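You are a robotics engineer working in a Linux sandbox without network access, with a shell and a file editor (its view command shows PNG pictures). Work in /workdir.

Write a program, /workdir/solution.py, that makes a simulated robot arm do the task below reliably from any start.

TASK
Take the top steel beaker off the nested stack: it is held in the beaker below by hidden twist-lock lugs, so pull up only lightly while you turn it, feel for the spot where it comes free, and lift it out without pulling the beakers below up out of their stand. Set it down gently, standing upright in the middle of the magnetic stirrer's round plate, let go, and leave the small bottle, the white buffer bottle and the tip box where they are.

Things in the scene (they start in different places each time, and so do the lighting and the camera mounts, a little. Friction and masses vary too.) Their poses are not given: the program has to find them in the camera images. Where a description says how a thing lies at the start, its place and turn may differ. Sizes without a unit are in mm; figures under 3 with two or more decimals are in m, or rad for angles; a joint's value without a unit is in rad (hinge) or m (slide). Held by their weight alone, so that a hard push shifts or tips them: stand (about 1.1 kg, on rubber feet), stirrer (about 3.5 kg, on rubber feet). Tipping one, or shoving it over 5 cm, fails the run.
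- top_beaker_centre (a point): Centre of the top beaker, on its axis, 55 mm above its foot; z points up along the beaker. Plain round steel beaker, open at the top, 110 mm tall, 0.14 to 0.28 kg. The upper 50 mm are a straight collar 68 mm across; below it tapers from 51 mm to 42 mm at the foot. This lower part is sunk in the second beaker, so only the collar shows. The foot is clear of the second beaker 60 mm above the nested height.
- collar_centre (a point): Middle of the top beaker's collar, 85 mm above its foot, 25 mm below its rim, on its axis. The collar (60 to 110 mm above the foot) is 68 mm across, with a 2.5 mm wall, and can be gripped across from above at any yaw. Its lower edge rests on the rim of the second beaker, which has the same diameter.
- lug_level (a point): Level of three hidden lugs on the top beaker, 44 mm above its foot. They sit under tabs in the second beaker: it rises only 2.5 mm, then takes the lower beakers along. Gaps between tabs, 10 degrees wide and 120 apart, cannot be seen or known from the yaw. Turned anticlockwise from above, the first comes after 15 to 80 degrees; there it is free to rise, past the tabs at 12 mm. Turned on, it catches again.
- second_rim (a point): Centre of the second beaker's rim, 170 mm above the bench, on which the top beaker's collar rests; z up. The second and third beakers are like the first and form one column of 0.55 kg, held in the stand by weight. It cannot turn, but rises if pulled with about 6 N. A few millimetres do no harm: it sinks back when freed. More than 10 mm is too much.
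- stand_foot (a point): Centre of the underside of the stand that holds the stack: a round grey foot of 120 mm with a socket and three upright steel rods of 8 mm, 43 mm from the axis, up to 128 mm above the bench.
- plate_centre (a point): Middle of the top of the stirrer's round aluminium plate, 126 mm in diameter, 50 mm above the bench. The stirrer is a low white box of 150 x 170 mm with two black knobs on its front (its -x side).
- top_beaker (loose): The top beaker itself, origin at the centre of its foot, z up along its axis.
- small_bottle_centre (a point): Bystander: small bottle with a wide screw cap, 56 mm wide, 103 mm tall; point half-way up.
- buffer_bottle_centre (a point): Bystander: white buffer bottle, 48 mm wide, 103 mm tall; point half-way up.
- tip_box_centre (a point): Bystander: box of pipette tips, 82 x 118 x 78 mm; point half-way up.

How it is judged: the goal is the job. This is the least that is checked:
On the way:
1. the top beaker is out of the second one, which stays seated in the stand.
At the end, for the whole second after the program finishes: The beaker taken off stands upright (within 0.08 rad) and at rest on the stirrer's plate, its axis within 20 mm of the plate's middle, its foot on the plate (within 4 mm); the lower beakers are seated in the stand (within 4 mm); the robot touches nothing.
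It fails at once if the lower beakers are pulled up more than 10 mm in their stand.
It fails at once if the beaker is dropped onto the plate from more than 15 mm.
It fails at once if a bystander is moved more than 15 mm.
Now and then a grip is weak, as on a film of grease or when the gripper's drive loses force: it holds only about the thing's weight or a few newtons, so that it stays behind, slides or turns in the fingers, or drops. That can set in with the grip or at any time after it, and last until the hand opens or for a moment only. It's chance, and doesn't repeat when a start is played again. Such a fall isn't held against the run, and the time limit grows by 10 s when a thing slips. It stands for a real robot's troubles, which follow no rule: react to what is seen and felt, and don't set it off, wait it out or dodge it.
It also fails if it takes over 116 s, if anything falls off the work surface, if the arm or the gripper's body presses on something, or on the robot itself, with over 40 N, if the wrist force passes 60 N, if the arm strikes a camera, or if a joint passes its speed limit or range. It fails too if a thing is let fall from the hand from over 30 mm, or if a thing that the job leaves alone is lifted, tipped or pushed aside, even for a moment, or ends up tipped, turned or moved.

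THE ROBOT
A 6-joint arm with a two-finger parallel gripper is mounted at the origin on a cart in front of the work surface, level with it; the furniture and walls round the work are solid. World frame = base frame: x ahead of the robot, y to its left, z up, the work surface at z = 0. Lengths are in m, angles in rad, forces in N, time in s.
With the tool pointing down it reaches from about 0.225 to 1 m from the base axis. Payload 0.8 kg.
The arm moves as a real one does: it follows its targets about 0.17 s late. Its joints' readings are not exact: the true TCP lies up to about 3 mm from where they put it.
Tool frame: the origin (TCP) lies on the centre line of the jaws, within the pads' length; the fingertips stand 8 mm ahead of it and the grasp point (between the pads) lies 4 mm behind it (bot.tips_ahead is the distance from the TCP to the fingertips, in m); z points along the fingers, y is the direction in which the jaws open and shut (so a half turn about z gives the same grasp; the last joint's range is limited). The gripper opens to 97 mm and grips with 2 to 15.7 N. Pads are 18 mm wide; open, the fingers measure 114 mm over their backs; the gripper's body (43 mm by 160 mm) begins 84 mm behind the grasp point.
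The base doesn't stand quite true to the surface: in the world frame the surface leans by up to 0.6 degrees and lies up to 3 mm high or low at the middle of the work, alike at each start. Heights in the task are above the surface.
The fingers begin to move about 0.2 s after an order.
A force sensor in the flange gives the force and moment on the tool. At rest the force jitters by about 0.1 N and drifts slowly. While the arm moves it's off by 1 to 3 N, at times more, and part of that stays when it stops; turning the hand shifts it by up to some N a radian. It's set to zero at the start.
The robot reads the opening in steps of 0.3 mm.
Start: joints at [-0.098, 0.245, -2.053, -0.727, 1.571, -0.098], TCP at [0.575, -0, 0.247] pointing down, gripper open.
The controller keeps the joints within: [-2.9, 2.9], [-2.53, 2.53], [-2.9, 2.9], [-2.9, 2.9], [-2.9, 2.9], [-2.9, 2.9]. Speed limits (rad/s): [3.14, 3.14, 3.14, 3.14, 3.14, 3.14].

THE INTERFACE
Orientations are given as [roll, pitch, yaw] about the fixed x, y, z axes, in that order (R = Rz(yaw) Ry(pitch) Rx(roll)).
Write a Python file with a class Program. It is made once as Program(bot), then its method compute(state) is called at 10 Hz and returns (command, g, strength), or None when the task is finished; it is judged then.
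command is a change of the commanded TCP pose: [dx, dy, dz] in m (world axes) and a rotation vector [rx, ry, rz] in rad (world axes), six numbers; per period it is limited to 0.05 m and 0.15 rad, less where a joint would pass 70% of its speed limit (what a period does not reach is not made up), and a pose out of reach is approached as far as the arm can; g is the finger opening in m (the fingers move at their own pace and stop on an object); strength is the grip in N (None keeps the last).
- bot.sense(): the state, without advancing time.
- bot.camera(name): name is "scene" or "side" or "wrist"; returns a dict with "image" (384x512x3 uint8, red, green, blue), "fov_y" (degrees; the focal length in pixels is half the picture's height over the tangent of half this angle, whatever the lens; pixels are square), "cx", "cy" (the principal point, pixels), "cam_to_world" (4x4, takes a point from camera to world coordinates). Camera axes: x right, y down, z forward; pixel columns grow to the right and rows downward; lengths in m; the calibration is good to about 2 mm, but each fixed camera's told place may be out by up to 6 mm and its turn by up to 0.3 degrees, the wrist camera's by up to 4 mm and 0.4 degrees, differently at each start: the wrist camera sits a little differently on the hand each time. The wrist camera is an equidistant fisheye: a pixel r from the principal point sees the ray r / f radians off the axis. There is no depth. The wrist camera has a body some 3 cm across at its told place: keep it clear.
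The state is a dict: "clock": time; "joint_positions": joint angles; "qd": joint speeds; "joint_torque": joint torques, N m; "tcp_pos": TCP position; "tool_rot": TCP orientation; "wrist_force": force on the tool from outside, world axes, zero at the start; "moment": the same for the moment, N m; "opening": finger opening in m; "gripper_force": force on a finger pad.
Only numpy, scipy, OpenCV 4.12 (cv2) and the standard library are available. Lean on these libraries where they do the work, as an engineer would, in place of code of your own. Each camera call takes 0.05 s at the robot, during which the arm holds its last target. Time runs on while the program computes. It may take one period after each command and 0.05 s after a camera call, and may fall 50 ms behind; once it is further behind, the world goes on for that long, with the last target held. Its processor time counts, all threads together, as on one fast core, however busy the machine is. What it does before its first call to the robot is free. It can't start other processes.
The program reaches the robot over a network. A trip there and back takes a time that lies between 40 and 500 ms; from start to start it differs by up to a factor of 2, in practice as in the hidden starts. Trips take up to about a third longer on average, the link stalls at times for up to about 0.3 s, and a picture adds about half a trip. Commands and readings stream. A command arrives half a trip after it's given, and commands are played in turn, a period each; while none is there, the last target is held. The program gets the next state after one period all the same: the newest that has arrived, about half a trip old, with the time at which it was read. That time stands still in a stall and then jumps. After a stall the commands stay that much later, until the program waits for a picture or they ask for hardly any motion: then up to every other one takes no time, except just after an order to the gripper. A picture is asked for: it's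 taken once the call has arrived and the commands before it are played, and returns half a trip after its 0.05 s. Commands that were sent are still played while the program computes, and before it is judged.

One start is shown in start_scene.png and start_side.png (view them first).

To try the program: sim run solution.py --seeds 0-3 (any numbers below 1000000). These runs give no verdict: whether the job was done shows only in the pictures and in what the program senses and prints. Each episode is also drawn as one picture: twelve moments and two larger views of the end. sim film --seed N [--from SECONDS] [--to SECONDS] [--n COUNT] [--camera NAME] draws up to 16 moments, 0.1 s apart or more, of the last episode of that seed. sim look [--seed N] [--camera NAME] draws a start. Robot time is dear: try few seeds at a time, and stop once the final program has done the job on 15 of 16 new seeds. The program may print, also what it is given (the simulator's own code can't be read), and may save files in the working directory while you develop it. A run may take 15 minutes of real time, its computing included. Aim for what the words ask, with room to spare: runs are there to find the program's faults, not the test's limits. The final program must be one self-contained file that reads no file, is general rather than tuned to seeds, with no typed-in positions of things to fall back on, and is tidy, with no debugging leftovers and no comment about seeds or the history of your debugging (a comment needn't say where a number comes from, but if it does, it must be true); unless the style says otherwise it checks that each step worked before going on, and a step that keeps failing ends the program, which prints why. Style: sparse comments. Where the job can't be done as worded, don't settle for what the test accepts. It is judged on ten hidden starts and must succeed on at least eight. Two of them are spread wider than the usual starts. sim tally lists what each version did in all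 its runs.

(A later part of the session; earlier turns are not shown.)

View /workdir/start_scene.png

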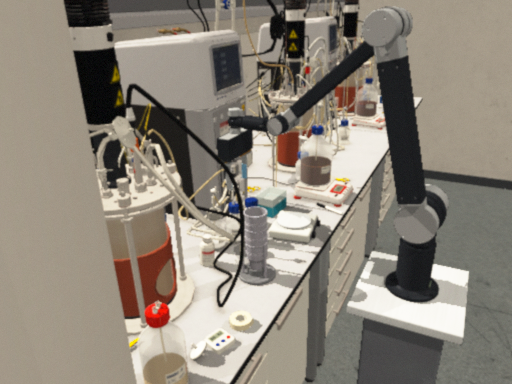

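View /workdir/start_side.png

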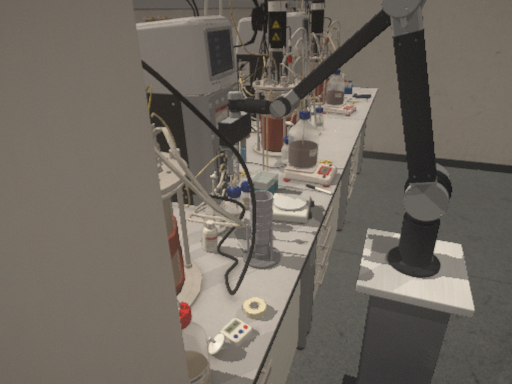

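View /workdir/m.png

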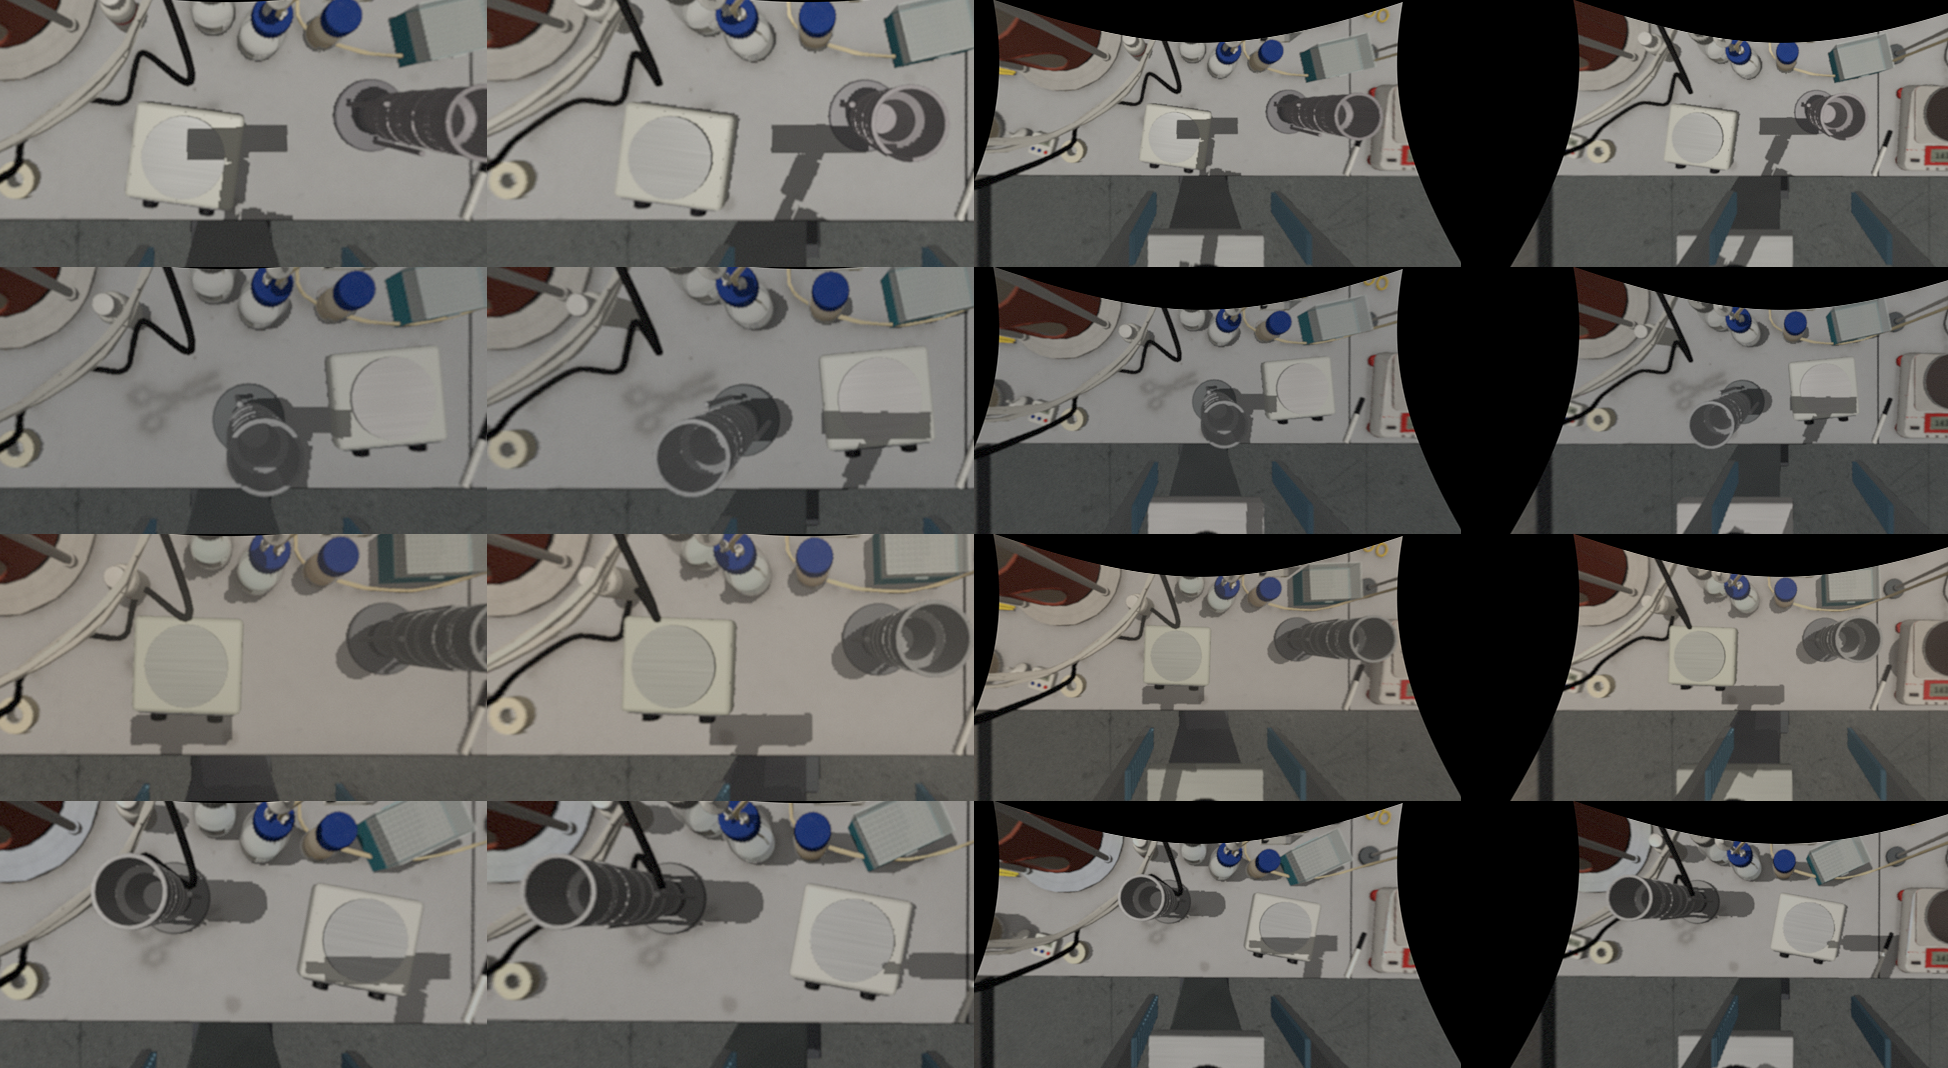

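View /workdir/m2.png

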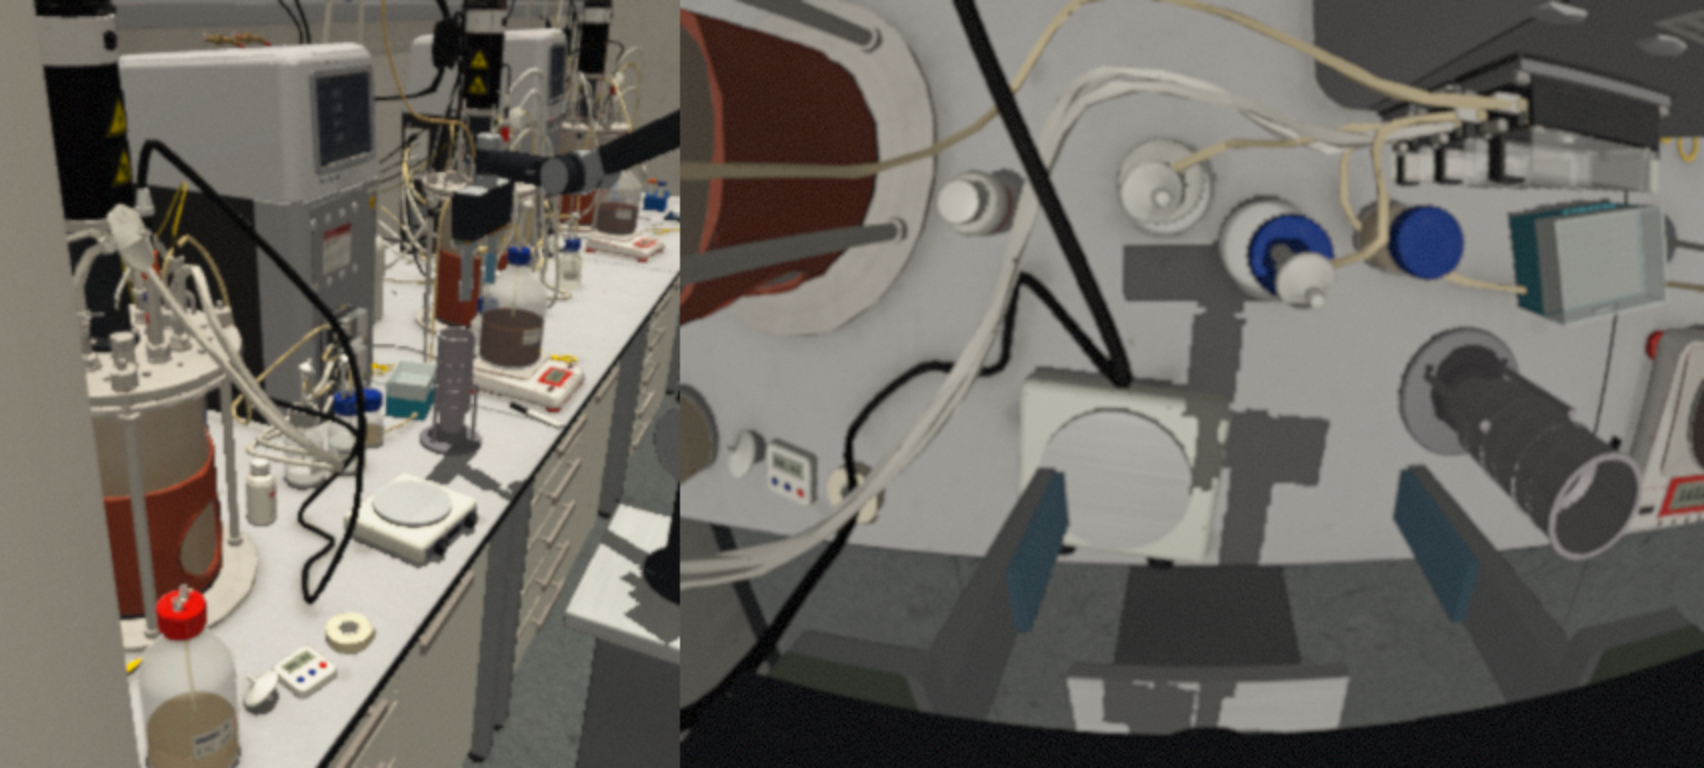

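```bash
cd /workdir; cat > p_vis.py <<'E'
"""Take the top beaker off a twist-locked stack and stand it on the stirrer's plate."""
from collections import deque

import cv2
import numpy as np
from scipy.ndimage import map_coordinates, maximum_filter
from scipy.optimize import least_squares
from scipy.spatial.transform import Rotation

cv2.setNumThreads(1)

BEAKER_H = 0.110
RIM_Z = 0.220
RIM_R_IN, RIM_R_OUT = 0.0315, 0.034
PLATE_Z, PLATE_R = 0.050, 0.063
SEARCH_X, SEARCH_Y, CELL = (0.26, 0.68), (-0.40, 0.34), 0.002


def project(shot, points):
    """Pixel column and row of world points in a wrist (fisheye) picture."""
    pose = np.asarray(shot["cam_to_world"])
    q = (points - pose[:3, 3]) @ pose[:3, :3]
    focal = shot["image"].shape[0] / 2 / np.tan(np.radians(shot["fov_y"]) / 2)
    r = np.hypot(q[..., 0], q[..., 1]) + 1e-9
    scale = focal * np.arctan2(r, q[..., 2]) / r
    return shot["cx"] + scale * q[..., 0], shot["cy"] + scale * q[..., 1]


def sample(shot, x, y, z):
    """Log colours seen at a 2-D array of points on a level plane."""
    u, v = project(shot, np.dstack([x, y, np.full_like(x, z)]))
    colours = cv2.remap(shot["image"].astype(np.float32), u.astype(np.float32), v.astype(np.float32),
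                        cv2.INTER_LINEAR, borderMode=cv2.BORDER_REPLICATE)
    return np.log(colours + 10)


def circle_votes(shot, grid, z, radius):
    """For each grid cell, how much of a level circle round it is lined with edges (at most 1)."""
    image = cv2.GaussianBlur(sample(shot, *grid, z), (0, 0), 0.8)
    gx = cv2.Sobel(image, -1, 0, 1, scale=1 / 8)
    gy = cv2.Sobel(image, -1, 1, 0, scale=1 / 8)
    weight = 1 / ((gx * gx + gy * gy).sum(2) + 3 * 0.008 ** 2)
    cos2 = (gx * gx - gy * gy).sum(2) * weight
    sin2 = (2 * gx * gy).sum(2) * weight
    n = int(radius / CELL) + 4
    i, j = np.mgrid[-n:n + 1, -n:n + 1]
    ring = np.exp(-0.5 * (np.hypot(i, j) - radius / CELL) ** 2)
    ring /= ring.sum()
    angle = 2 * np.arctan2(j, i)
    return sum(cv2.filter2D(field, -1, kernel, borderType=cv2.BORDER_CONSTANT)
               for field, kernel in ((cos2, ring * np.cos(angle)), (sin2, ring * np.sin(angle))))


def find_circle(shots, z, radius, avoid=None):
    """Centre and score of the level circle on which the pictures agree best."""
    grid = np.meshgrid(np.arange(*SEARCH_X, CELL), np.arange(*SEARCH_Y, CELL), indexing="ij")
    votes = [maximum_filter(circle_votes(shot, grid, z, radius), 5) for shot in shots]
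    score = cv2.GaussianBlur(np.sort(votes, axis=0)[-2:].mean(0), (0, 0), 1.0)
    if avoid is not None:
        score[np.hypot(grid[0] - avoid[0], grid[1] - avoid[1]) < 0.10] = 0
    best = np.unravel_index(score.argmax(), score.shape)
    return np.array([grid[0][best], grid[1][best]]), float(score[best])


def fit_rim(shot, centre, z):
    """Centre, inner radius and inlier share of the rim: the dark-to-bright step at its inner edge."""
    angles = np.linspace(0, 2 * np.pi, 120, endpoint=False)
    spokes = np.column_stack([np.cos(angles), np.sin(angles)])
    circle = np.array([*centre, RIM_R_IN])
    for reach in (0.006, 0.003, 0.002):
        radii = circle[2] + np.arange(-reach, reach, 0.0001)
        x, y = (circle[k] + np.outer(spokes[:, k], radii) for k in (0, 1))
        profile = cv2.GaussianBlur(sample(shot, x, y, z).mean(2), (0, 0), sigmaX=4, sigmaY=0.5)
        slope = np.gradient(profile, axis=1)
        clear = slope.max(1) > 0.004
        if clear.sum() < 20:
            return circle[:2], circle[2], 0.0
        points = (circle[:2] + spokes * radii[slope.argmax(1), None])[clear]
        fit = least_squares(lambda c: np.linalg.norm(points - c[:2], axis=1) - c[2], circle,
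                            loss="cauchy", f_scale=0.0003, x_scale=0.001)
        circle = fit.x
    return circle[:2], circle[2], float((np.abs(fit.fun) < 0.0006).sum() / len(angles))
E
cat > t1.py <<'E'
from p_vis import *
import pickle,glob,time,vis
np.set_printoptions(precision=4,suppress=True,linewidth=200)
for f in sorted(glob.glob('data/e1_*')):
    D,L=pickle.load(open(f,'rb')); S=D[4:7]
    t=time.process_time()
    a,sa=find_circle(S,RIM_Z,.0325); b,sb=find_circle(S,PLATE_Z,PLATE_R,a)
    print(a,sa,b,sb,time.process_time()-t,'runner-up',find_circle(S,RIM_Z,.0325,a),[fit_rim(s,a,RIM_Z) for s in S])
    grid = np.meshgrid(np.arange(*SEARCH_X, CELL), np.arange(*SEARCH_Y, CELL), indexing="ij")
    print('  plate runner-up',find_circle(S,PLATE_Z,PLATE_R,b))
D,L=pickle.load(open(sorted(glob.glob('data/e1_*'))[0],'rb'))
print(vis.tri([vis.ray(D[3],221,189),vis.ray(D[4],221,76),vis.ray(D[6],114,86)]))
print(vis.tri([vis.ray(D[3],315,143),vis.ray(D[2],1358-1024,1331-1152)]))
E
python3 t1.py
```

```text
[ 0.486 -0.224] 0.8270397782325745 [0.424 0.076] 0.6796421408653259 0.10388901000000006 runner-up (array([ 0.49 , -0.124]), 0.4309536814689636) [(array([ 0.486 , -0.2265]), np.float64(0.031120306961491897), 0.8583333333333333), (array([ 0.4903, -0.2219]), np.float64(0.032257706199924414), 0.2), (array([ 0.4857, -0.2242]), np.float64(0.03127685305980036), 0.6833333333333333)]
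  plate runner-up (array([ 0.486, -0.224]), 0.3726610839366913)
[ 0.424 -0.024] 0.8084226250648499 [ 0.462 -0.242] 0.5261252522468567 0.10105096999999996 runner-up (array([ 0.57 , -0.166]), 0.44845613837242126) [(array([ 0.4243, -0.0248]), np.float64(0.031167627596400203), 0.6333333333333333), (array([ 0.4248, -0.0255]), np.float64(0.031114224384236257), 0.7916666666666666), (array([ 0.4237, -0.0238]), np.float64(0.031049039016780834), 0.8666666666666667)]
  plate runner-up (array([ 0.392, -0.05 ]), 0.4106879234313965)
[ 0.502 -0.246] 0.8800304532051086 [0.462 0.07 ] 0.8091844320297241 0.08840793999999996 runner-up (array([ 0.582, -0.15 ]), 0.5163040161132812) [(array([ 0.5034, -0.2486]), np.float64(0.03119625607586057), 0.9083333333333333), (array([ 0.5099, -0.2465]), np.float64(0.030463520235187502), 0.16666666666666666), (array([ 0.5028, -0.2465]), np.float64(0.03128271441015871), 0.8166666666666667)]
  plate runner-up (array([ 0.51 , -0.226]), 0.457733690738678)
[0.516 0.098] 0.8632747530937195 [ 0.452 -0.198] 0.7526254057884216 0.08764915999999978 runner-up (array([ 0.566, -0.154]), 0.4110739827156067) [(array([0.5156, 0.0998]), np.float64(0.030527856495550745), 0.95), (array([0.5158, 0.1001]), np.float64(0.03090493724620935), 1.0), (array([0.5155, 0.0983]), np.float64(0.029994670095620405), 0.8583333333333333)]
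  plate runner-up (array([0.522, 0.098]), 0.4863723814487457)
[0.5332 0.0558 0.1219]
[ 0.6008 -0.0463  0.1846]
```

```bash
cd /workdir; cat p_vis.py > ex2.py; cat >> ex2.py <<'E'
import pickle,time
np.set_printoptions(precision=4,suppress=True,linewidth=200)
class Program:
    def __init__(s,bot):
        s.bot=bot; s.st=bot.sense(); s.p=np.array(s.st['tcp_pos']); s.yaw=0.; s.g=s.run(); s.D=[]; s.L=[]; s.op=.097; s.f=10; s.tag=''
    def compute(s,st):
        s.st=st; r=next(s.g,None); s.L.append(dict(st,p=s.p.copy(),yaw=s.yaw,tag=s.tag))
        if r is None: s.save()
        return r
    def save(s): pickle.dump((s.D,s.L),open('/workdir/data/e2_%d.pk'%(time.time()*1000),'wb'))
    def snap(s):
        c=s.bot.camera('wrist'); c['st']=s.bot.sense(); s.D.append(c); return c
    def step(s,d=(0,0,0),r=0):
        s.p=s.p+d; s.yaw+=r
        return ([*d,0,0,r],s.op,s.f)
    def hold(s,n):
        for i in range(n): yield s.step()
    def move(s,p,T,yaw=None,h=5):
        p0=s.p.copy(); n=int(T*10); y0=s.yaw; yaw=y0 if yaw is None else yaw
        for i in range(1,n+1):
            u=i/n; u=3*u*u-2*u**3
            yield s.step(p0+(np.array(p)-p0)*u-s.p,y0+(yaw-y0)*u-s.yaw)
        yield from s.hold(h)
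    def run(s):
        yield from s.move([.56,0,.32],.7,h=0)
        S=[]
        for p in ([.42,.08,.35],[.42,-.04,.35],[.42,-.16,.35]):
            yield from s.move(p,1.1); S.append(s.snap())
        a,sa=find_circle(S,RIM_Z,.0325); b,sb=find_circle(S,PLATE_Z,PLATE_R,a); print(a,sa,b,sb)
        yield from s.move([*a,.28],1.5,h=0)
        A=[];B=[]
        for yaw in (.8,0,-.8):
            yield from s.move([*a,.255],1.2,yaw,h=7); c=s.snap(); r=fit_rim(c,a,RIM_Z); print(r,c['st']['tcp_pos']-s.p,c['st']['tool_rot'])
            A.append([[1,0,np.cos(yaw),-np.sin(yaw)],[0,1,np.sin(yaw),np.cos(yaw)]]);B.append(r[0])
        x,res=np.linalg.lstsq(np.vstack(A),np.hstack(B))[:2]; print(x,np.sqrt(res))
        yield from s.move([*x[:2],.19],1.5,h=8)
        yield from s.move(s.p+np.array([*x[:2],.19])-s.st['tcp_pos'],.3,h=8)
        s.snap()
        s.tag='pre'; yield from s.hold(10); f0=np.mean([l['wrist_force'] for l in s.L[-9:]],0)
        s.tag='grip'; s.op=.05; s.f=12; yield from s.hold(20); s.snap()
        s.tag='pull'
        for i in range(14):
            yield s.step((0,0,.0005)); yield from s.hold(7)
            if s.st['wrist_force'][2]-f0[2]<-6.3 and i>4: break
        yield s.step((0,0,.001)); yield from s.hold(10); s.snap()
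        s.tag='turn'
        for i in range(230):
            yield s.step(r=np.radians(.4))
            if abs(s.st['moment'][2])>.35: break
        s.tag='stop'; yield from s.hold(10); s.snap()
        s.tag='lift'
        for i in range(10): yield s.step((0,0,.0003))
        yield from s.hold(10)
E
sim run ex2.py --seeds 0-1; cat > pl.py <<'E'
import cv2,numpy as np,pickle,sys
def plot(L,t0=None,t1=None,W=1500,H=150):
    t=np.array([l['clock'] for l in L]); m=np.ones(len(t),bool)
    if t0 is not None: m&=t>=t0
    if t1 is not None: m&=t<=t1
    L=[l for l,k in zip(L,m) if k]; t=t[m]
    g=lambda k:np.array([l[k] for l in L],float)
    P=g('tcp_pos');C=g('p');F=g('wrist_force');M=g('moment')
    rows=[('z mm meas,cmd',[P[:,2]*1e3,C[:,2]*1e3]),('xy mm',[(P[:,0]-P[0,0])*1e3,(P[:,1]-P[0,1])*1e3,(C[:,0]-C[0,0])*1e3,(C[:,1]-C[0,1])*1e3]),('yaw',[np.degrees(g('tool_rot')[:,2]),np.degrees(g('yaw'))]),('Fz',[F[:,2]]),('Fx Fy',[F[:,0],F[:,1]]),('Mz',[M[:,2]]),('Mx My',[M[:,0],M[:,1]]),('open',[g('opening')*1e3]),('gripF',[g('gripper_force')])]
    out=[]
    X=((t-t[0])/(t[-1]-t[0])*(W-80)+70).astype(int)
    for n,ys in rows:
        im=np.full((H,W,3),255,np.uint8); lo=min(y.min() for y in ys);hi=max(y.max() for y in ys)+1e-6
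        for k in np.linspace(lo,hi,5):
            y=int(H-10-(k-lo)/(hi-lo)*(H-20)); cv2.line(im,(70,y),(W,y),(225,225,225)); cv2.putText(im,'%.2f'%k,(2,y+4),0,.4,(0,0,0))
        for i in range(1,len(L)):
            if L[i]['tag']!=L[i-1]['tag']:
                cv2.line(im,(X[i],0),(X[i],H),(180,180,180))
                if not out: cv2.putText(im,'%s %.0f'%(L[i]['tag'],t[i]),(X[i],30+(i%5)*20),0,.45,(0,0,0))
        for y,c in zip(ys,[(200,0,0),(0,0,220),(200,200,0),(0,160,255)]):
            cv2.polylines(im,[np.c_[X,(H-10-(y-lo)/(hi-lo)*(H-20)).astype(int)]],False,c,1,cv2.LINE_AA)
        cv2.putText(im,n,(75,14),0,.5,(0,100,0)); im[-1]=0; out.append(im)
    return np.vstack(out)
if __name__=='__main__':
    D,L=pickle.load(open(sys.argv[1],'rb'))[:2]
    a=sys.argv[3:]
    f=lambda v:float(v) if v[0].isdigit() else [l['clock'] for l in L if l['tag']==v][0]
    cv2.imwrite(sys.argv[2],plot(L,*map(f,a)))
E
i=0; for f in data/e2_*; do python3 pl.py $f g$i.png pre; i=$((i+1)); done
```

View /workdir/g0.png

View /workdir/g1.png

```text
seed 0: ran (59.62 s, 0.12 s of it while the program computed)
  peaks (forces smoothed over 0.04 s; joint_speed as a share of its limit): {'wrist_N': 9.0, 'joint_speed': 0.31}
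  printed:
    [ 0.424 -0.026] 0.8527504205703735 [ 0.462 -0.242] 0.47054627537727356
    (array([ 0.4259, -0.0261]), np.float64(0.03151996999797578), 0.75) [ 0.0005 -0.0001  0.0008] [ 3.1416 -0.      0.7998]
    (array([ 0.424 , -0.0243]), np.float64(0.031447713273737306), 0.8916666666666667) [0.0005 0.0002 0.0008] [ 3.1416 -0.      0.0007]
    (array([ 0.4261, -0.024 ]), np.float64(0.03413459030620541), 0.425) [0.0005 0.0002 0.0008] [-3.1416 -0.     -0.7993]
    [ 0.4267 -0.025  -0.0018  0.0003] [0.0014]
seed 1: ran (64.68 s, 0.12 s of it while the program computed)
  peaks (forces smoothed over 0.04 s; joint_speed as a share of its limit): {'wrist_N': 3.36, 'joint_speed': 0.31}
  printed:
    [ 0.502 -0.246] 0.8635635375976562 [0.462 0.07 ] 0.8172938823699951
    (array([ 0.5015, -0.2479]), np.float64(0.03168140832033889), 0.8916666666666667) [ 0.0006 -0.      0.0009] [ 3.1414 -0.      0.8001]
    (array([ 0.5   , -0.2453]), np.float64(0.03342730957483112), 0.49166666666666664) [ 0.0003 -0.0005  0.0008] [ 3.1416 -0.     -0.0008]
    (array([ 0.5044, -0.2442]), np.float64(0.0315864370804608), 0.825) [ 0.0003 -0.0005  0.0008] [-3.1416 -0.     -0.8009]
    [ 0.5043 -0.2474 -0.0029  0.002 ] [0.0017]
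seed 0 drawn, picture: /workdir/pics/film_6_0.png
seed 1 drawn, picture: /workdir/pics/film_6_1.png
2 run
```

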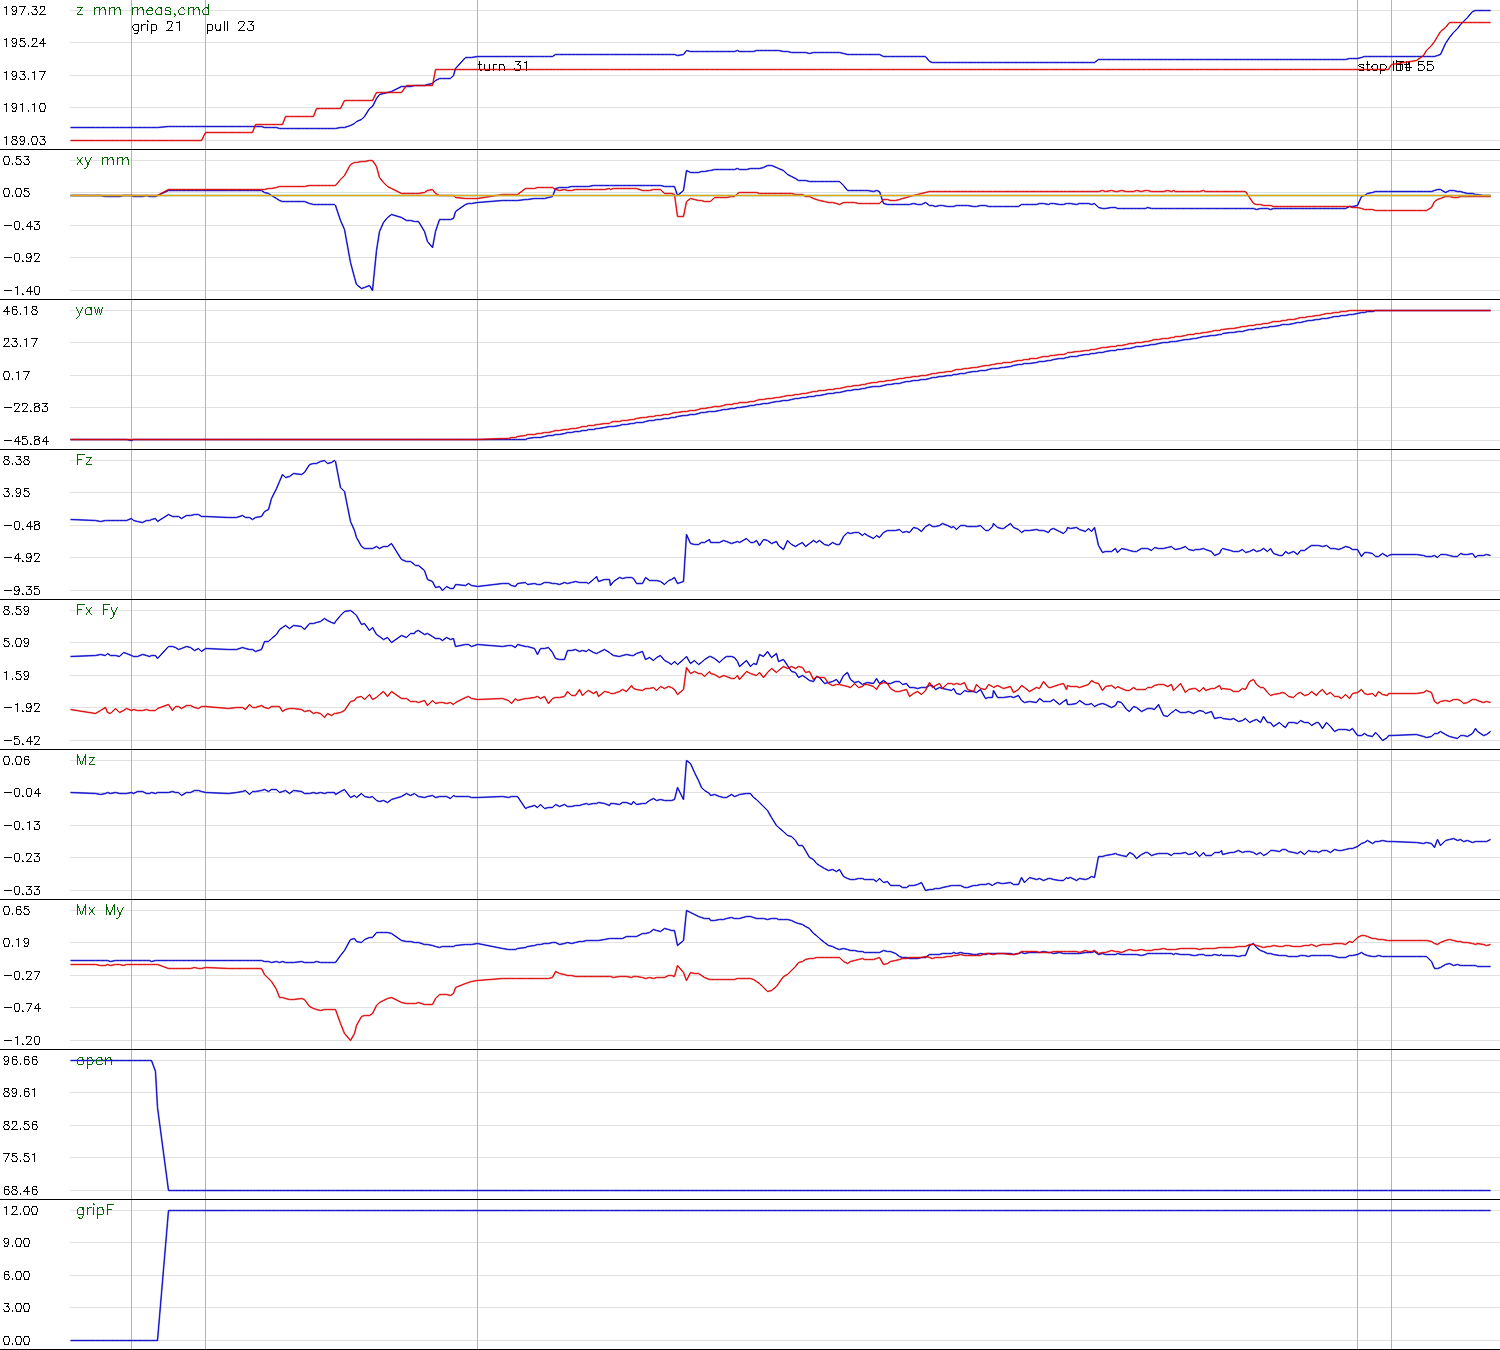

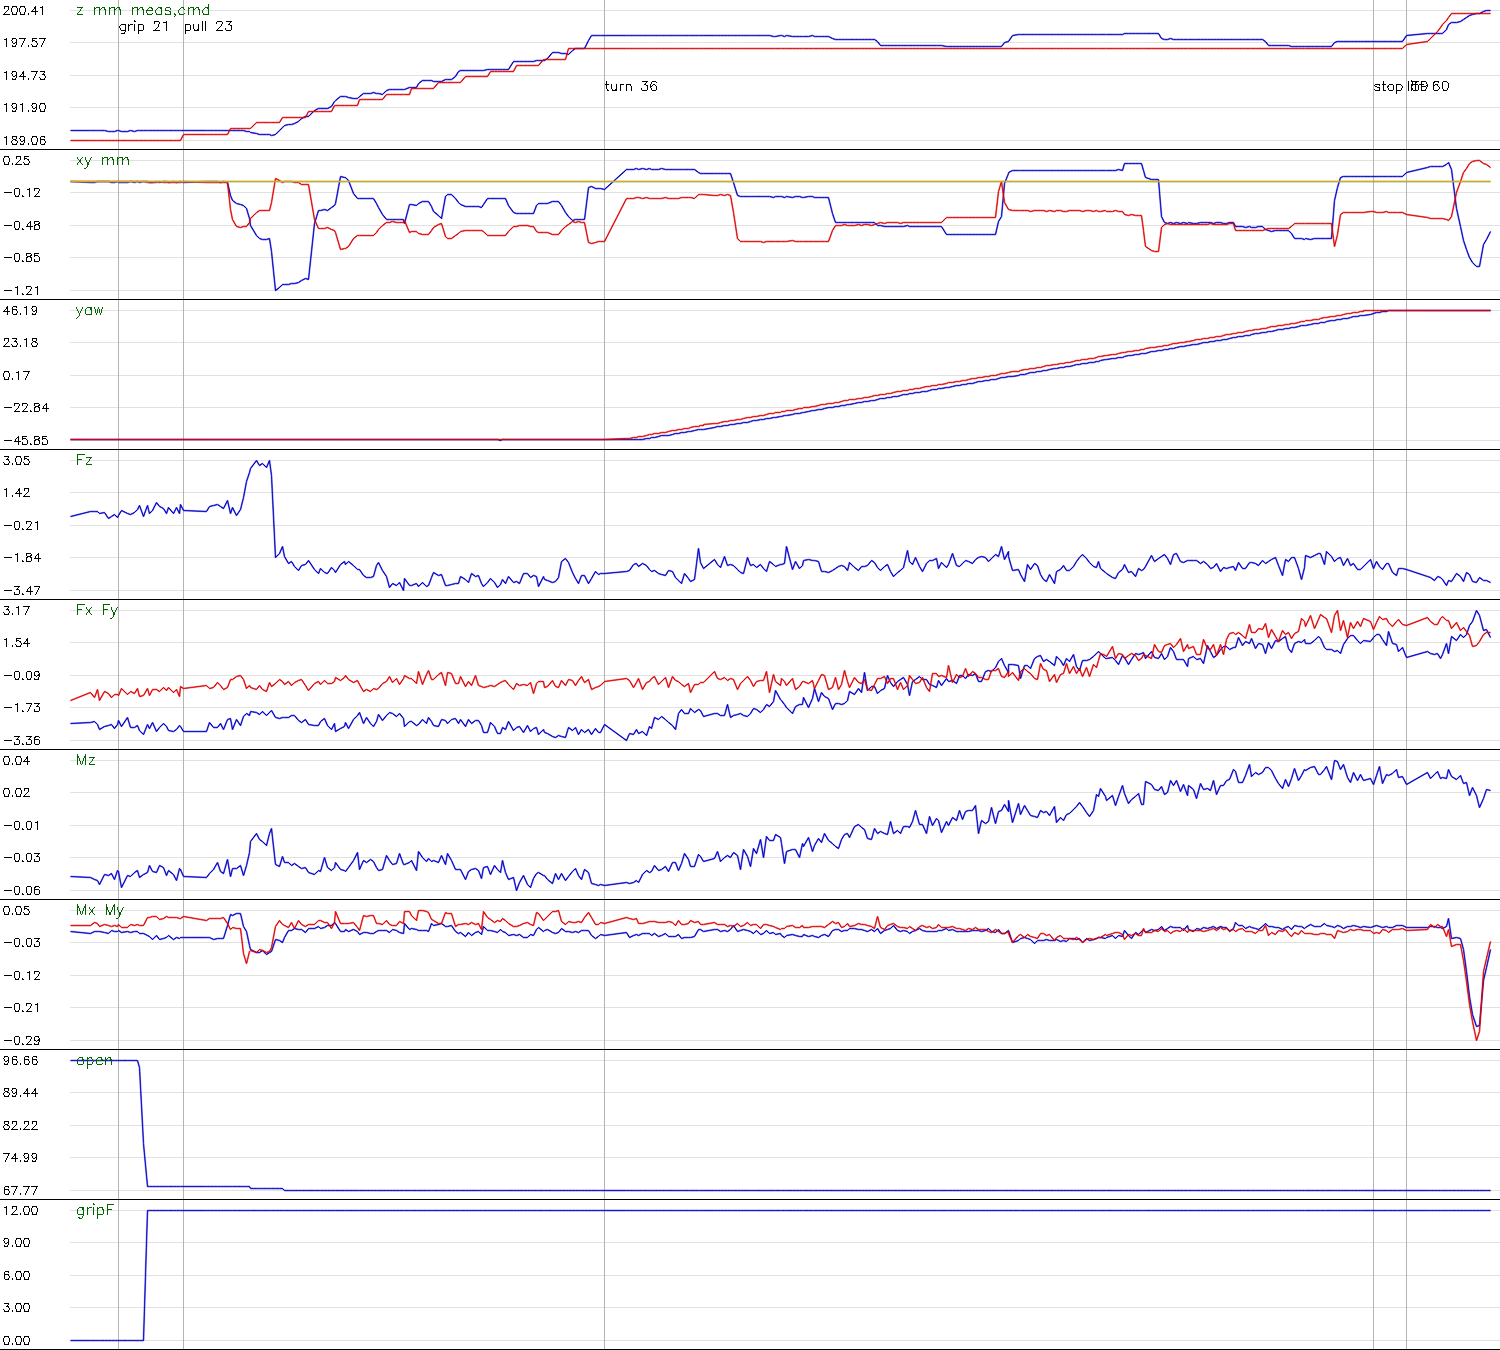

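```bash
cd /workdir; python3 -c "
import cv2,numpy as np,pickle,glob
r=[]
for f in sorted(glob.glob('data/e2_*')):
    D,L=pickle.load(open(f,'rb'))
    r.append(np.hstack([D[i]['image'][:,:,::-1] for i in (3,4,5,6)]))
    r.append(np.hstack([D[i]['image'][:,:,::-1] for i in (7,8,9,0)]))
cv2.imwrite('m.png',np.vstack(r))
"
```

View /workdir/m.png

View /workdir/pics/film_6_1.png

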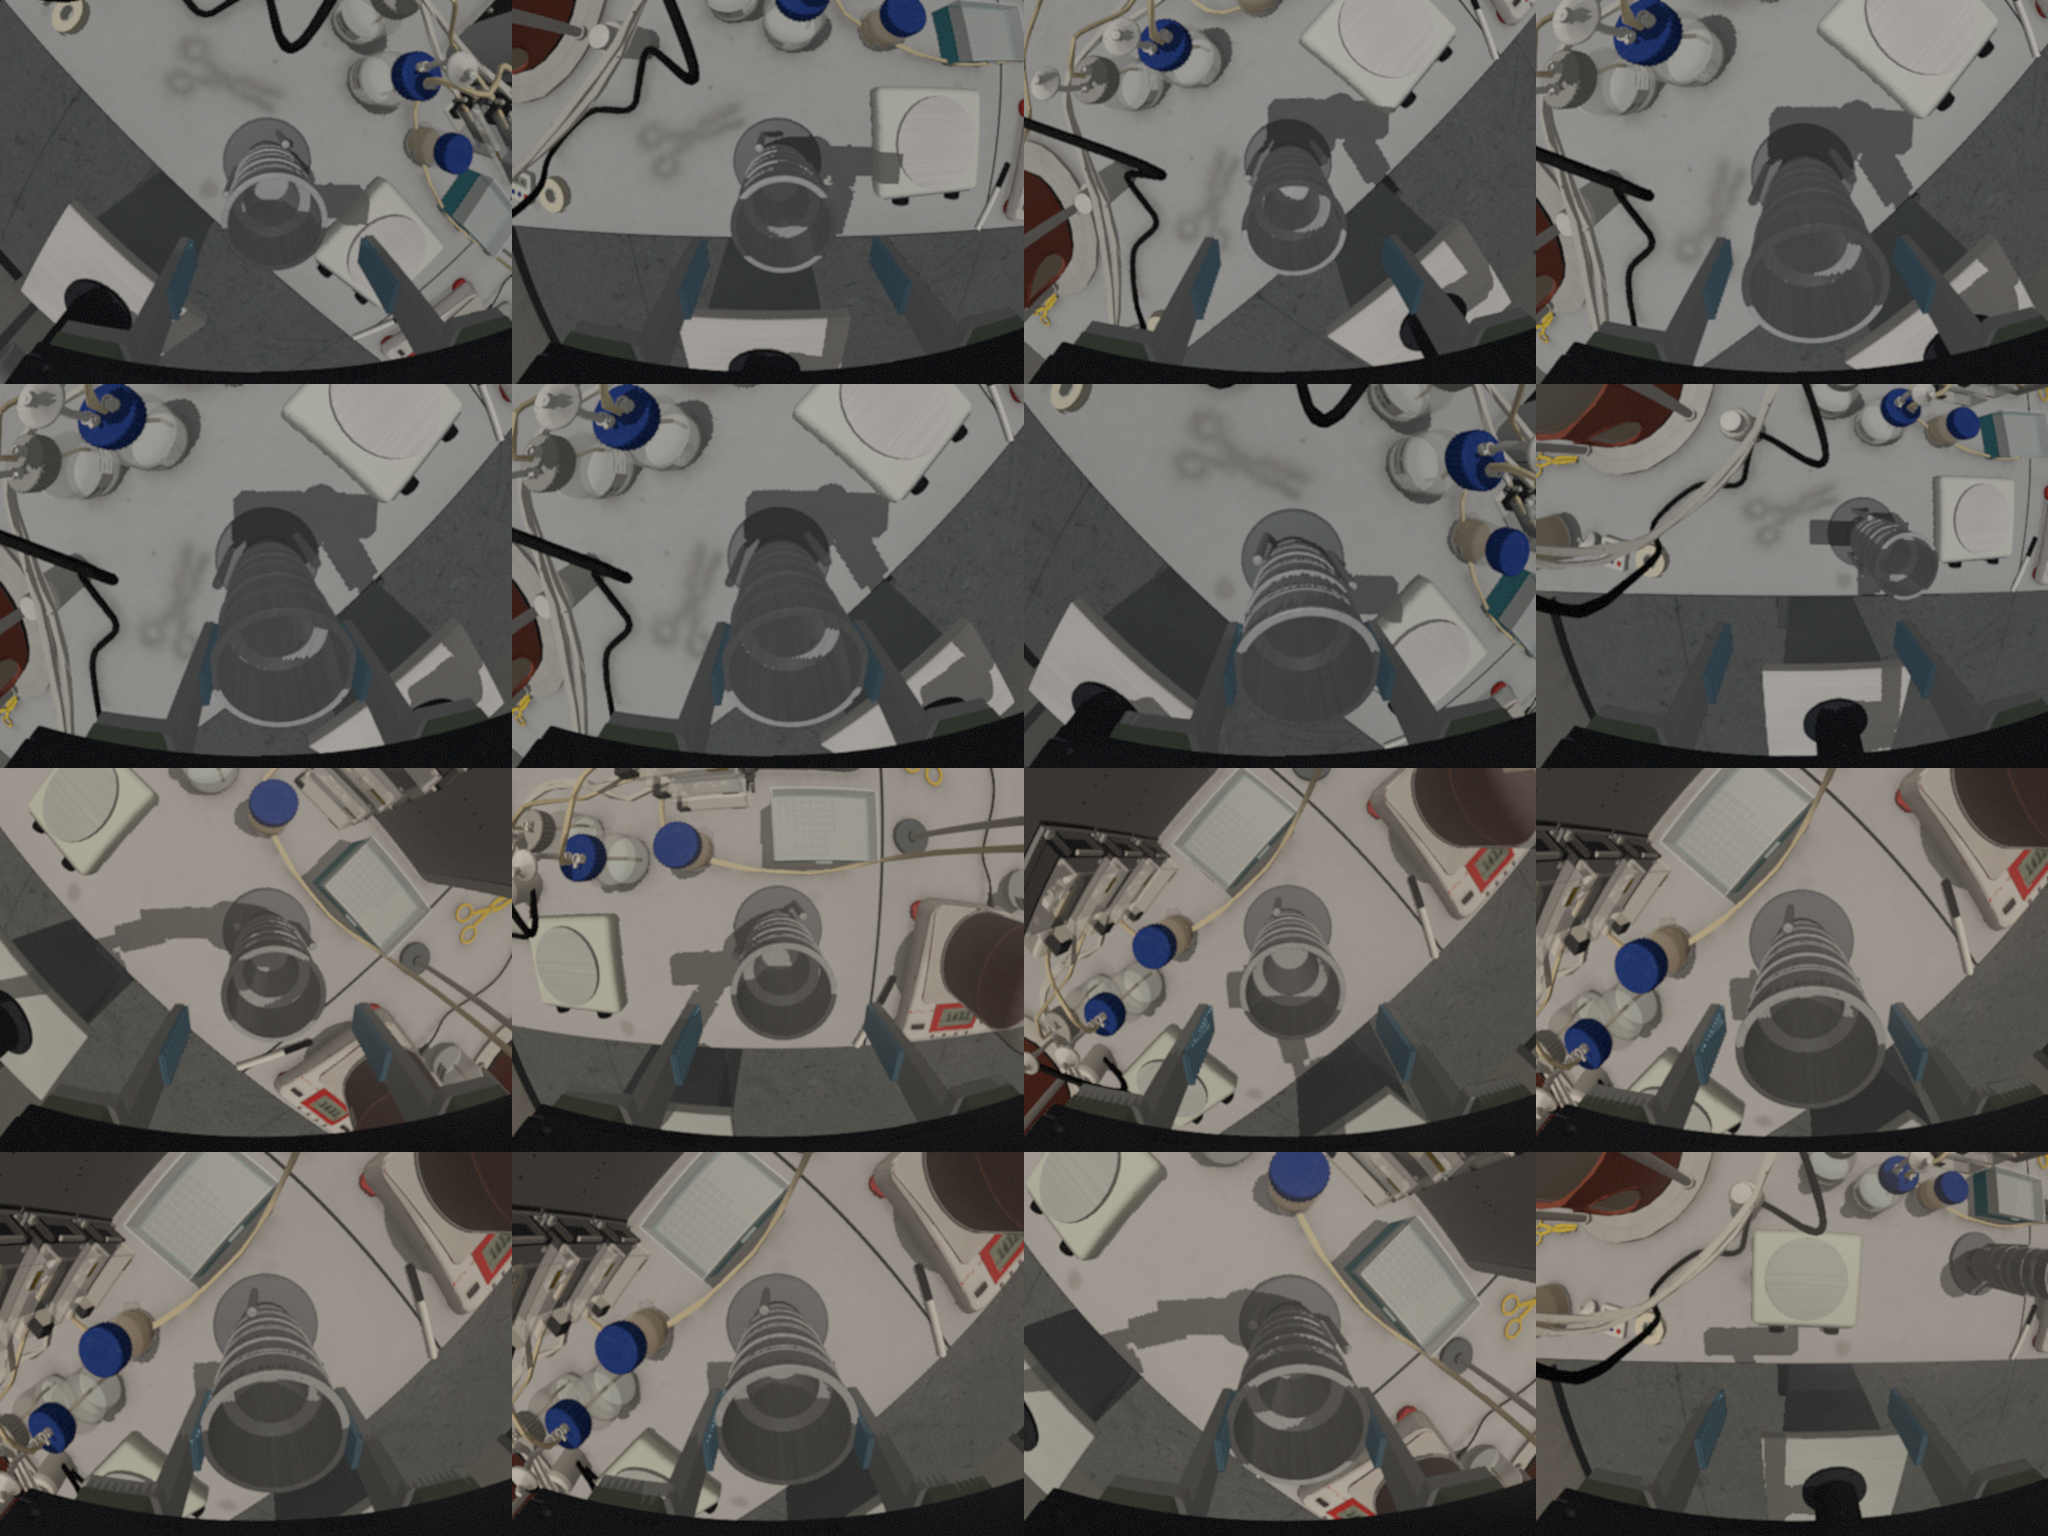

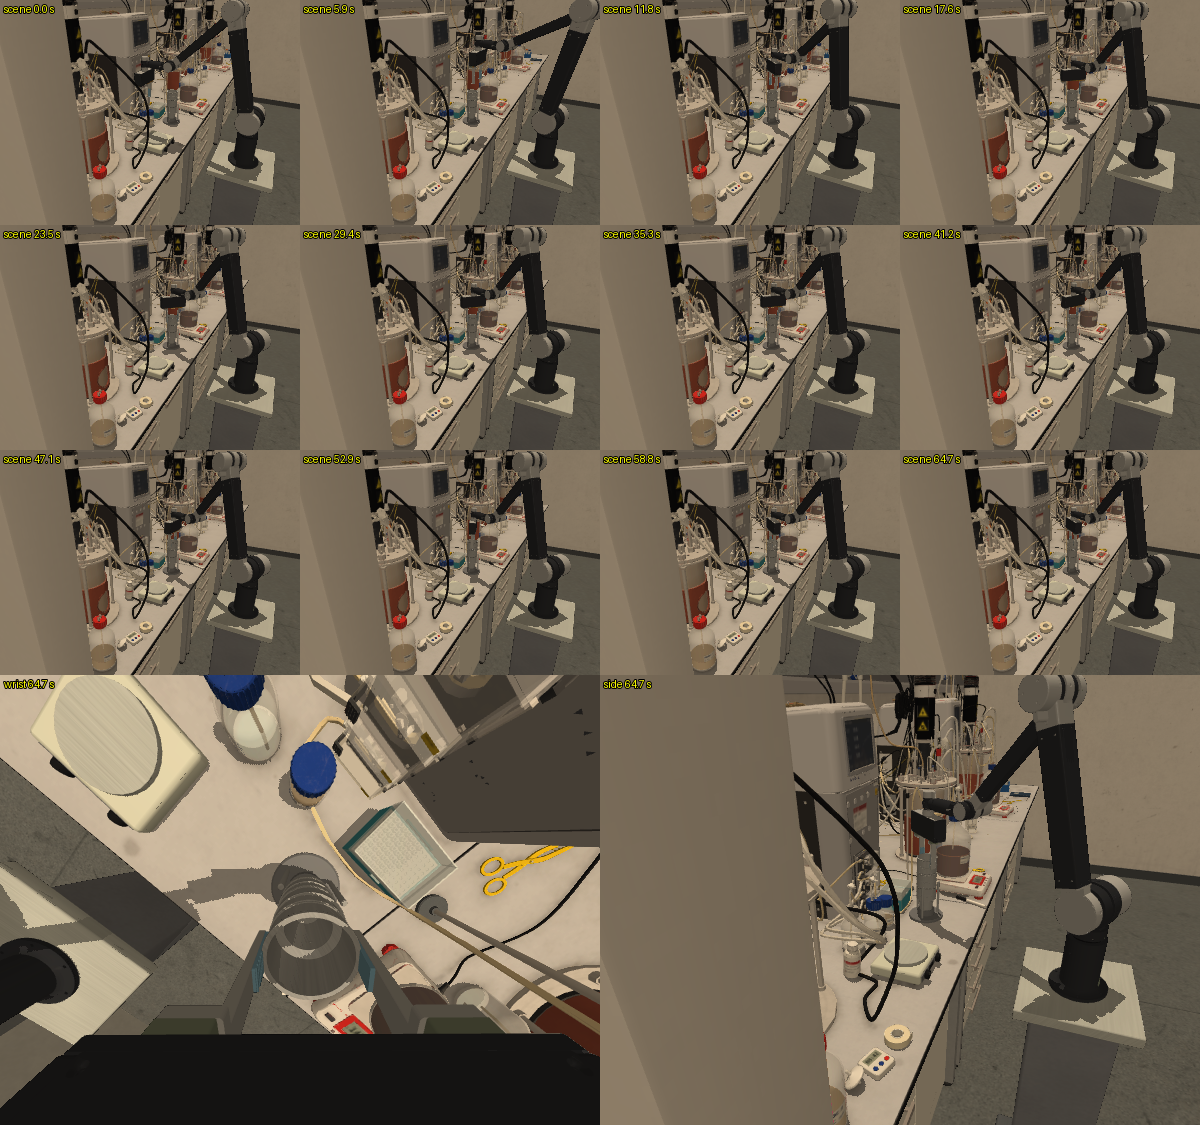

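```bash
cd /workdir; python3 - <<'E'
s=open('p_vis.py').read()
s=s[:s.index('def circle_votes')]+'''def edge_fields(image, floor):
    """Edge direction as a doubled angle (cos, sin), faded out where the contrast is below floor."""
    gx = cv2.Sobel(image, -1, 0, 1, scale=1 / 8).reshape(*image.shape[:2], -1)
    gy = cv2.Sobel(image, -1, 1, 0, scale=1 / 8).reshape(*image.shape[:2], -1)
    weight = 1 / ((gx * gx + gy * gy).sum(2) + floor ** 2)
    return np.dstack([(gx * gx - gy * gy).sum(2) * weight, (2 * gx * gy).sum(2) * weight])


def ring(radius, half_size, harmonic):
    """Template of a circle's radial directions, with the angle multiplied by harmonic."""
    i, j = np.mgrid[-half_size:half_size + 1, -half_size:half_size + 1]
    band = np.exp(-0.5 * (np.hypot(i, j) - radius) ** 2)
    angle = harmonic * np.arctan2(j, i)
    return (np.dstack([np.cos(angle), np.sin(angle)]) * (band / band.sum())[..., None]).astype(np.float32)


def circle_votes(shot, grid, z, radius):
    """For each grid cell, the share of a level circle round it that is lined with edges."""
    colours = cv2.GaussianBlur(sample(shot, *grid, z), (0, 0), 0.8)
    grey = colours.mean(2)
    tint = cv2.GaussianBlur(colours[..., 2] - colours[..., :2].mean(2), (0, 0), TS)
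    n = int(radius / CELL) + 4
    fields = np.pad(edge_fields(np.dstack([grey, TW * tint]), FL), ((n, n), (n, n), (0, 0)))
    return cv2.matchTemplate(fields, ring(radius / CELL, n, 2), cv2.TM_CCORR)
TS,TW,FL=1,3,.008


'''+s[s.index('def find_circle'):s.index('def fit_rim')]+'''def fit_rim(shot, guess, z_range):
    """Centre (x, y, z) of a level rim near guess, and the share of its inner edge that was seen."""
    eye = np.asarray(shot["cam_to_world"])[:3, 3]
    cell, n, reach = 0.0005, 84, 28
    offsets = np.arange(-n - reach, n + reach + 1) * cell
    best_score, centre = -np.inf, None
    for z in guess[2] + np.arange(z_range[0], z_range[1] + 1e-6, 0.003):
        grid = np.meshgrid(guess[0] + offsets, guess[1] + offsets, indexing="ij")
        grey = cv2.GaussianBlur(sample(shot, *grid, z).mean(2), (0, 0), 1.0)
        slope = np.dstack(np.gradient(grey))
        slope /= np.linalg.norm(slope, axis=2, keepdims=True) + 0.015
        # The rim is brighter than the inside wall; against the background it may be either way.
        score = (cv2.matchTemplate(slope, ring(RIM_R_IN / cell, n, 1), cv2.TM_CCORR)
                 + 0.6 * cv2.matchTemplate(edge_fields(grey, 0.015), ring(RIM_R_OUT / cell, n, 2), cv2.TM_CCORR))
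        if score.max() > best_score:
            peak = np.array(np.unravel_index(score.argmax(), score.shape))
            best_score, centre = score.max(), np.append(guess[:2] + (peak - reach) * cell, z)

    angles = np.linspace(0, 2 * np.pi, 120, endpoint=False)
    spokes = np.column_stack([np.cos(angles), np.sin(angles)])
    radii = RIM_R_IN + np.arange(-0.0014, 0.0014, 0.0001)
    x, y = (centre[k] + np.outer(spokes[:, k], radii) for k in (0, 1))
    profile = cv2.GaussianBlur(sample(shot, x, y, centre[2]).mean(2), (0, 0), sigmaX=3, sigmaY=0.5)
    slope = np.gradient(profile, axis=1)
    clear = slope.max(1) > 0.003
    if clear.sum() < 20:
        return centre, 0.0
    points = (centre[:2] + spokes * radii[slope.argmax(1), None])[clear]
    fit = least_squares(lambda c: np.linalg.norm(points - c[:2], axis=1) - c[2], [*centre[:2], RIM_R_IN],
                        loss="cauchy", f_scale=0.0003, x_scale=0.001)
    centre = eye + (np.append(fit.x[:2], centre[2]) - eye) * RIM_R_IN / fit.x[2]
    return centre, float((np.abs(fit.fun) < 0.0005).sum() / len(angles))
'''
open('p_vis.py','w').write(s)
E
cat > t1.py <<'E'
import p_vis
from p_vis import *
import pickle,glob,time
np.set_printoptions(precision=4,suppress=True,linewidth=200)
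SS=[pickle.load(open(f,'rb'))[0][4:7] for f in sorted(glob.glob('data/e1_*'))]+[pickle.load(open(f,'rb'))[0][:3] for f in sorted(glob.glob('data/e2_*'))]
for par in [(1,0,.008),(1,0,.004),(1,2,.008),(1,4,.008),(1,4,.015),(1,8,.015),(.5,4,.015),(1.5,8,.015)]:
  p_vis.TS,p_vis.TW,p_vis.FL=par; o=[]
  for S in SS:
    a,sa=find_circle(S,RIM_Z,.0325); b,sb=find_circle(S,PLATE_Z,PLATE_R,a)
    o.append('%.2f/%.2f %.2f/%.2f'%(sa,find_circle(S,RIM_Z,.0325,a)[1],sb,find_circle(S,PLATE_Z,PLATE_R,b)[1]))
  print(par,' | '.join(o))
for f in sorted(glob.glob('data/e2_*')):
    D,L=pickle.load(open(f,'rb'))
    for c in D[3:]:
        t=time.process_time();p=c['st']['tcp_pos']
        r,q=fit_rim(c,np.array([*p[:2],.22]),(-.012,.012)); print(r,r-p,q,time.process_time()-t)
E
python3 t1.py
```

```text
(1, 0, 0.008) 0.83/0.43 0.65/0.37 | 0.81/0.46 0.51/0.41 | 0.88/0.51 0.80/0.44 | 0.86/0.39 0.74/0.49 | 0.85/0.42 0.45/0.41 | 0.86/0.45 0.81/0.43
(1, 0, 0.004) 0.83/0.44 0.73/0.41 | 0.82/0.48 0.60/0.43 | 0.89/0.53 0.87/0.47 | 0.87/0.43 0.79/0.51 | 0.86/0.44 0.54/0.44 | 0.87/0.47 0.88/0.46
(1, 2, 0.008) 0.83/0.44 0.79/0.38 | 0.81/0.47 0.63/0.41 | 0.88/0.53 0.86/0.47 | 0.87/0.45 0.81/0.49 | 0.85/0.46 0.58/0.41 | 0.87/0.48 0.87/0.46
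(1, 4, 0.008) 0.83/0.44 0.87/0.39 | 0.81/0.49 0.77/0.42 | 0.88/0.55 0.91/0.48 | 0.87/0.46 0.86/0.49 | 0.85/0.48 0.73/0.41 | 0.87/0.50 0.91/0.48
(1, 4, 0.015) 0.82/0.42 0.79/0.35 | 0.79/0.46 0.59/0.39 | 0.87/0.52 0.81/0.45 | 0.86/0.43 0.78/0.45 | 0.84/0.46 0.55/0.37 | 0.85/0.47 0.81/0.44
(1, 8, 0.015) 0.82/0.43 0.89/0.37 | 0.79/0.48 0.76/0.40 | 0.87/0.53 0.90/0.46 | 0.86/0.45 0.87/0.45 | 0.84/0.47 0.73/0.39 | 0.86/0.49 0.90/0.47
(0.5, 4, 0.015) 0.82/0.42 0.80/0.35 | 0.79/0.43 0.62/0.39 | 0.87/0.52 0.81/0.44 | 0.86/0.42 0.79/0.45 | 0.84/0.44 0.58/0.37 | 0.85/0.47 0.82/0.44
(1.5, 8, 0.015) 0.82/0.43 0.88/0.37 | 0.80/0.52 0.73/0.40 | 0.87/0.53 0.89/0.47 | 0.86/0.46 0.86/0.46 | 0.84/0.50 0.70/0.40 | 0.85/0.48 0.89/0.48
[ 0.4261 -0.0258  0.2206] [ 0.0016  0.0002 -0.0352] 0.7833333333333333 0.11816418999999989
[ 0.424  -0.0244  0.2198] [-0.0006  0.0014 -0.0359] 0.8333333333333334 0.1177432800000009
[ 0.4247 -0.023   0.2216] [ 0.0002  0.0027 -0.0342] 0.6666666666666666 0.11868383999999921
[ 0.424  -0.0222  0.2212] [-0.0027  0.0024  0.0314] 0.8666666666666667 0.12099579000000027
[ 0.4228 -0.0231  0.2211] [-0.004   0.0014  0.0312] 0.8916666666666667 0.11997181999999995
[ 0.423  -0.0236  0.2261] [-0.0037  0.001   0.0318] 0.8833333333333333 0.12066399000000061
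[ 0.4252 -0.0291  0.2256] [-0.0015 -0.0043  0.0312] 0.95 0.12248219000000127
[ 0.502  -0.2472  0.2215] [-0.0006 -0.0011 -0.0344] 0.9083333333333333 0.11005731000000019
[ 0.5029 -0.2453  0.2218] [ 0.0006  0.0012 -0.034 ] 0.8833333333333333 0.10942509000000022
[ 0.505  -0.2451  0.2219] [ 0.0027  0.0014 -0.0339] 0.8916666666666667 0.10757525000000001
[ 0.5049 -0.2442  0.2214] [0.0004 0.0029 0.0316] 0.9916666666666667 0.1107252600000006
[ 0.5049 -0.2445  0.2216] [0.0004 0.0026 0.0317] 0.975 0.10759438899999907
[ 0.5049 -0.2448  0.2239] [0.0004 0.0025 0.0257] 0.9333333333333333 0.10653830999999947
[ 0.5021 -0.2469  0.2239] [-0.0024  0.0005  0.0256] 0.9833333333333333 0.10906803000000131
```

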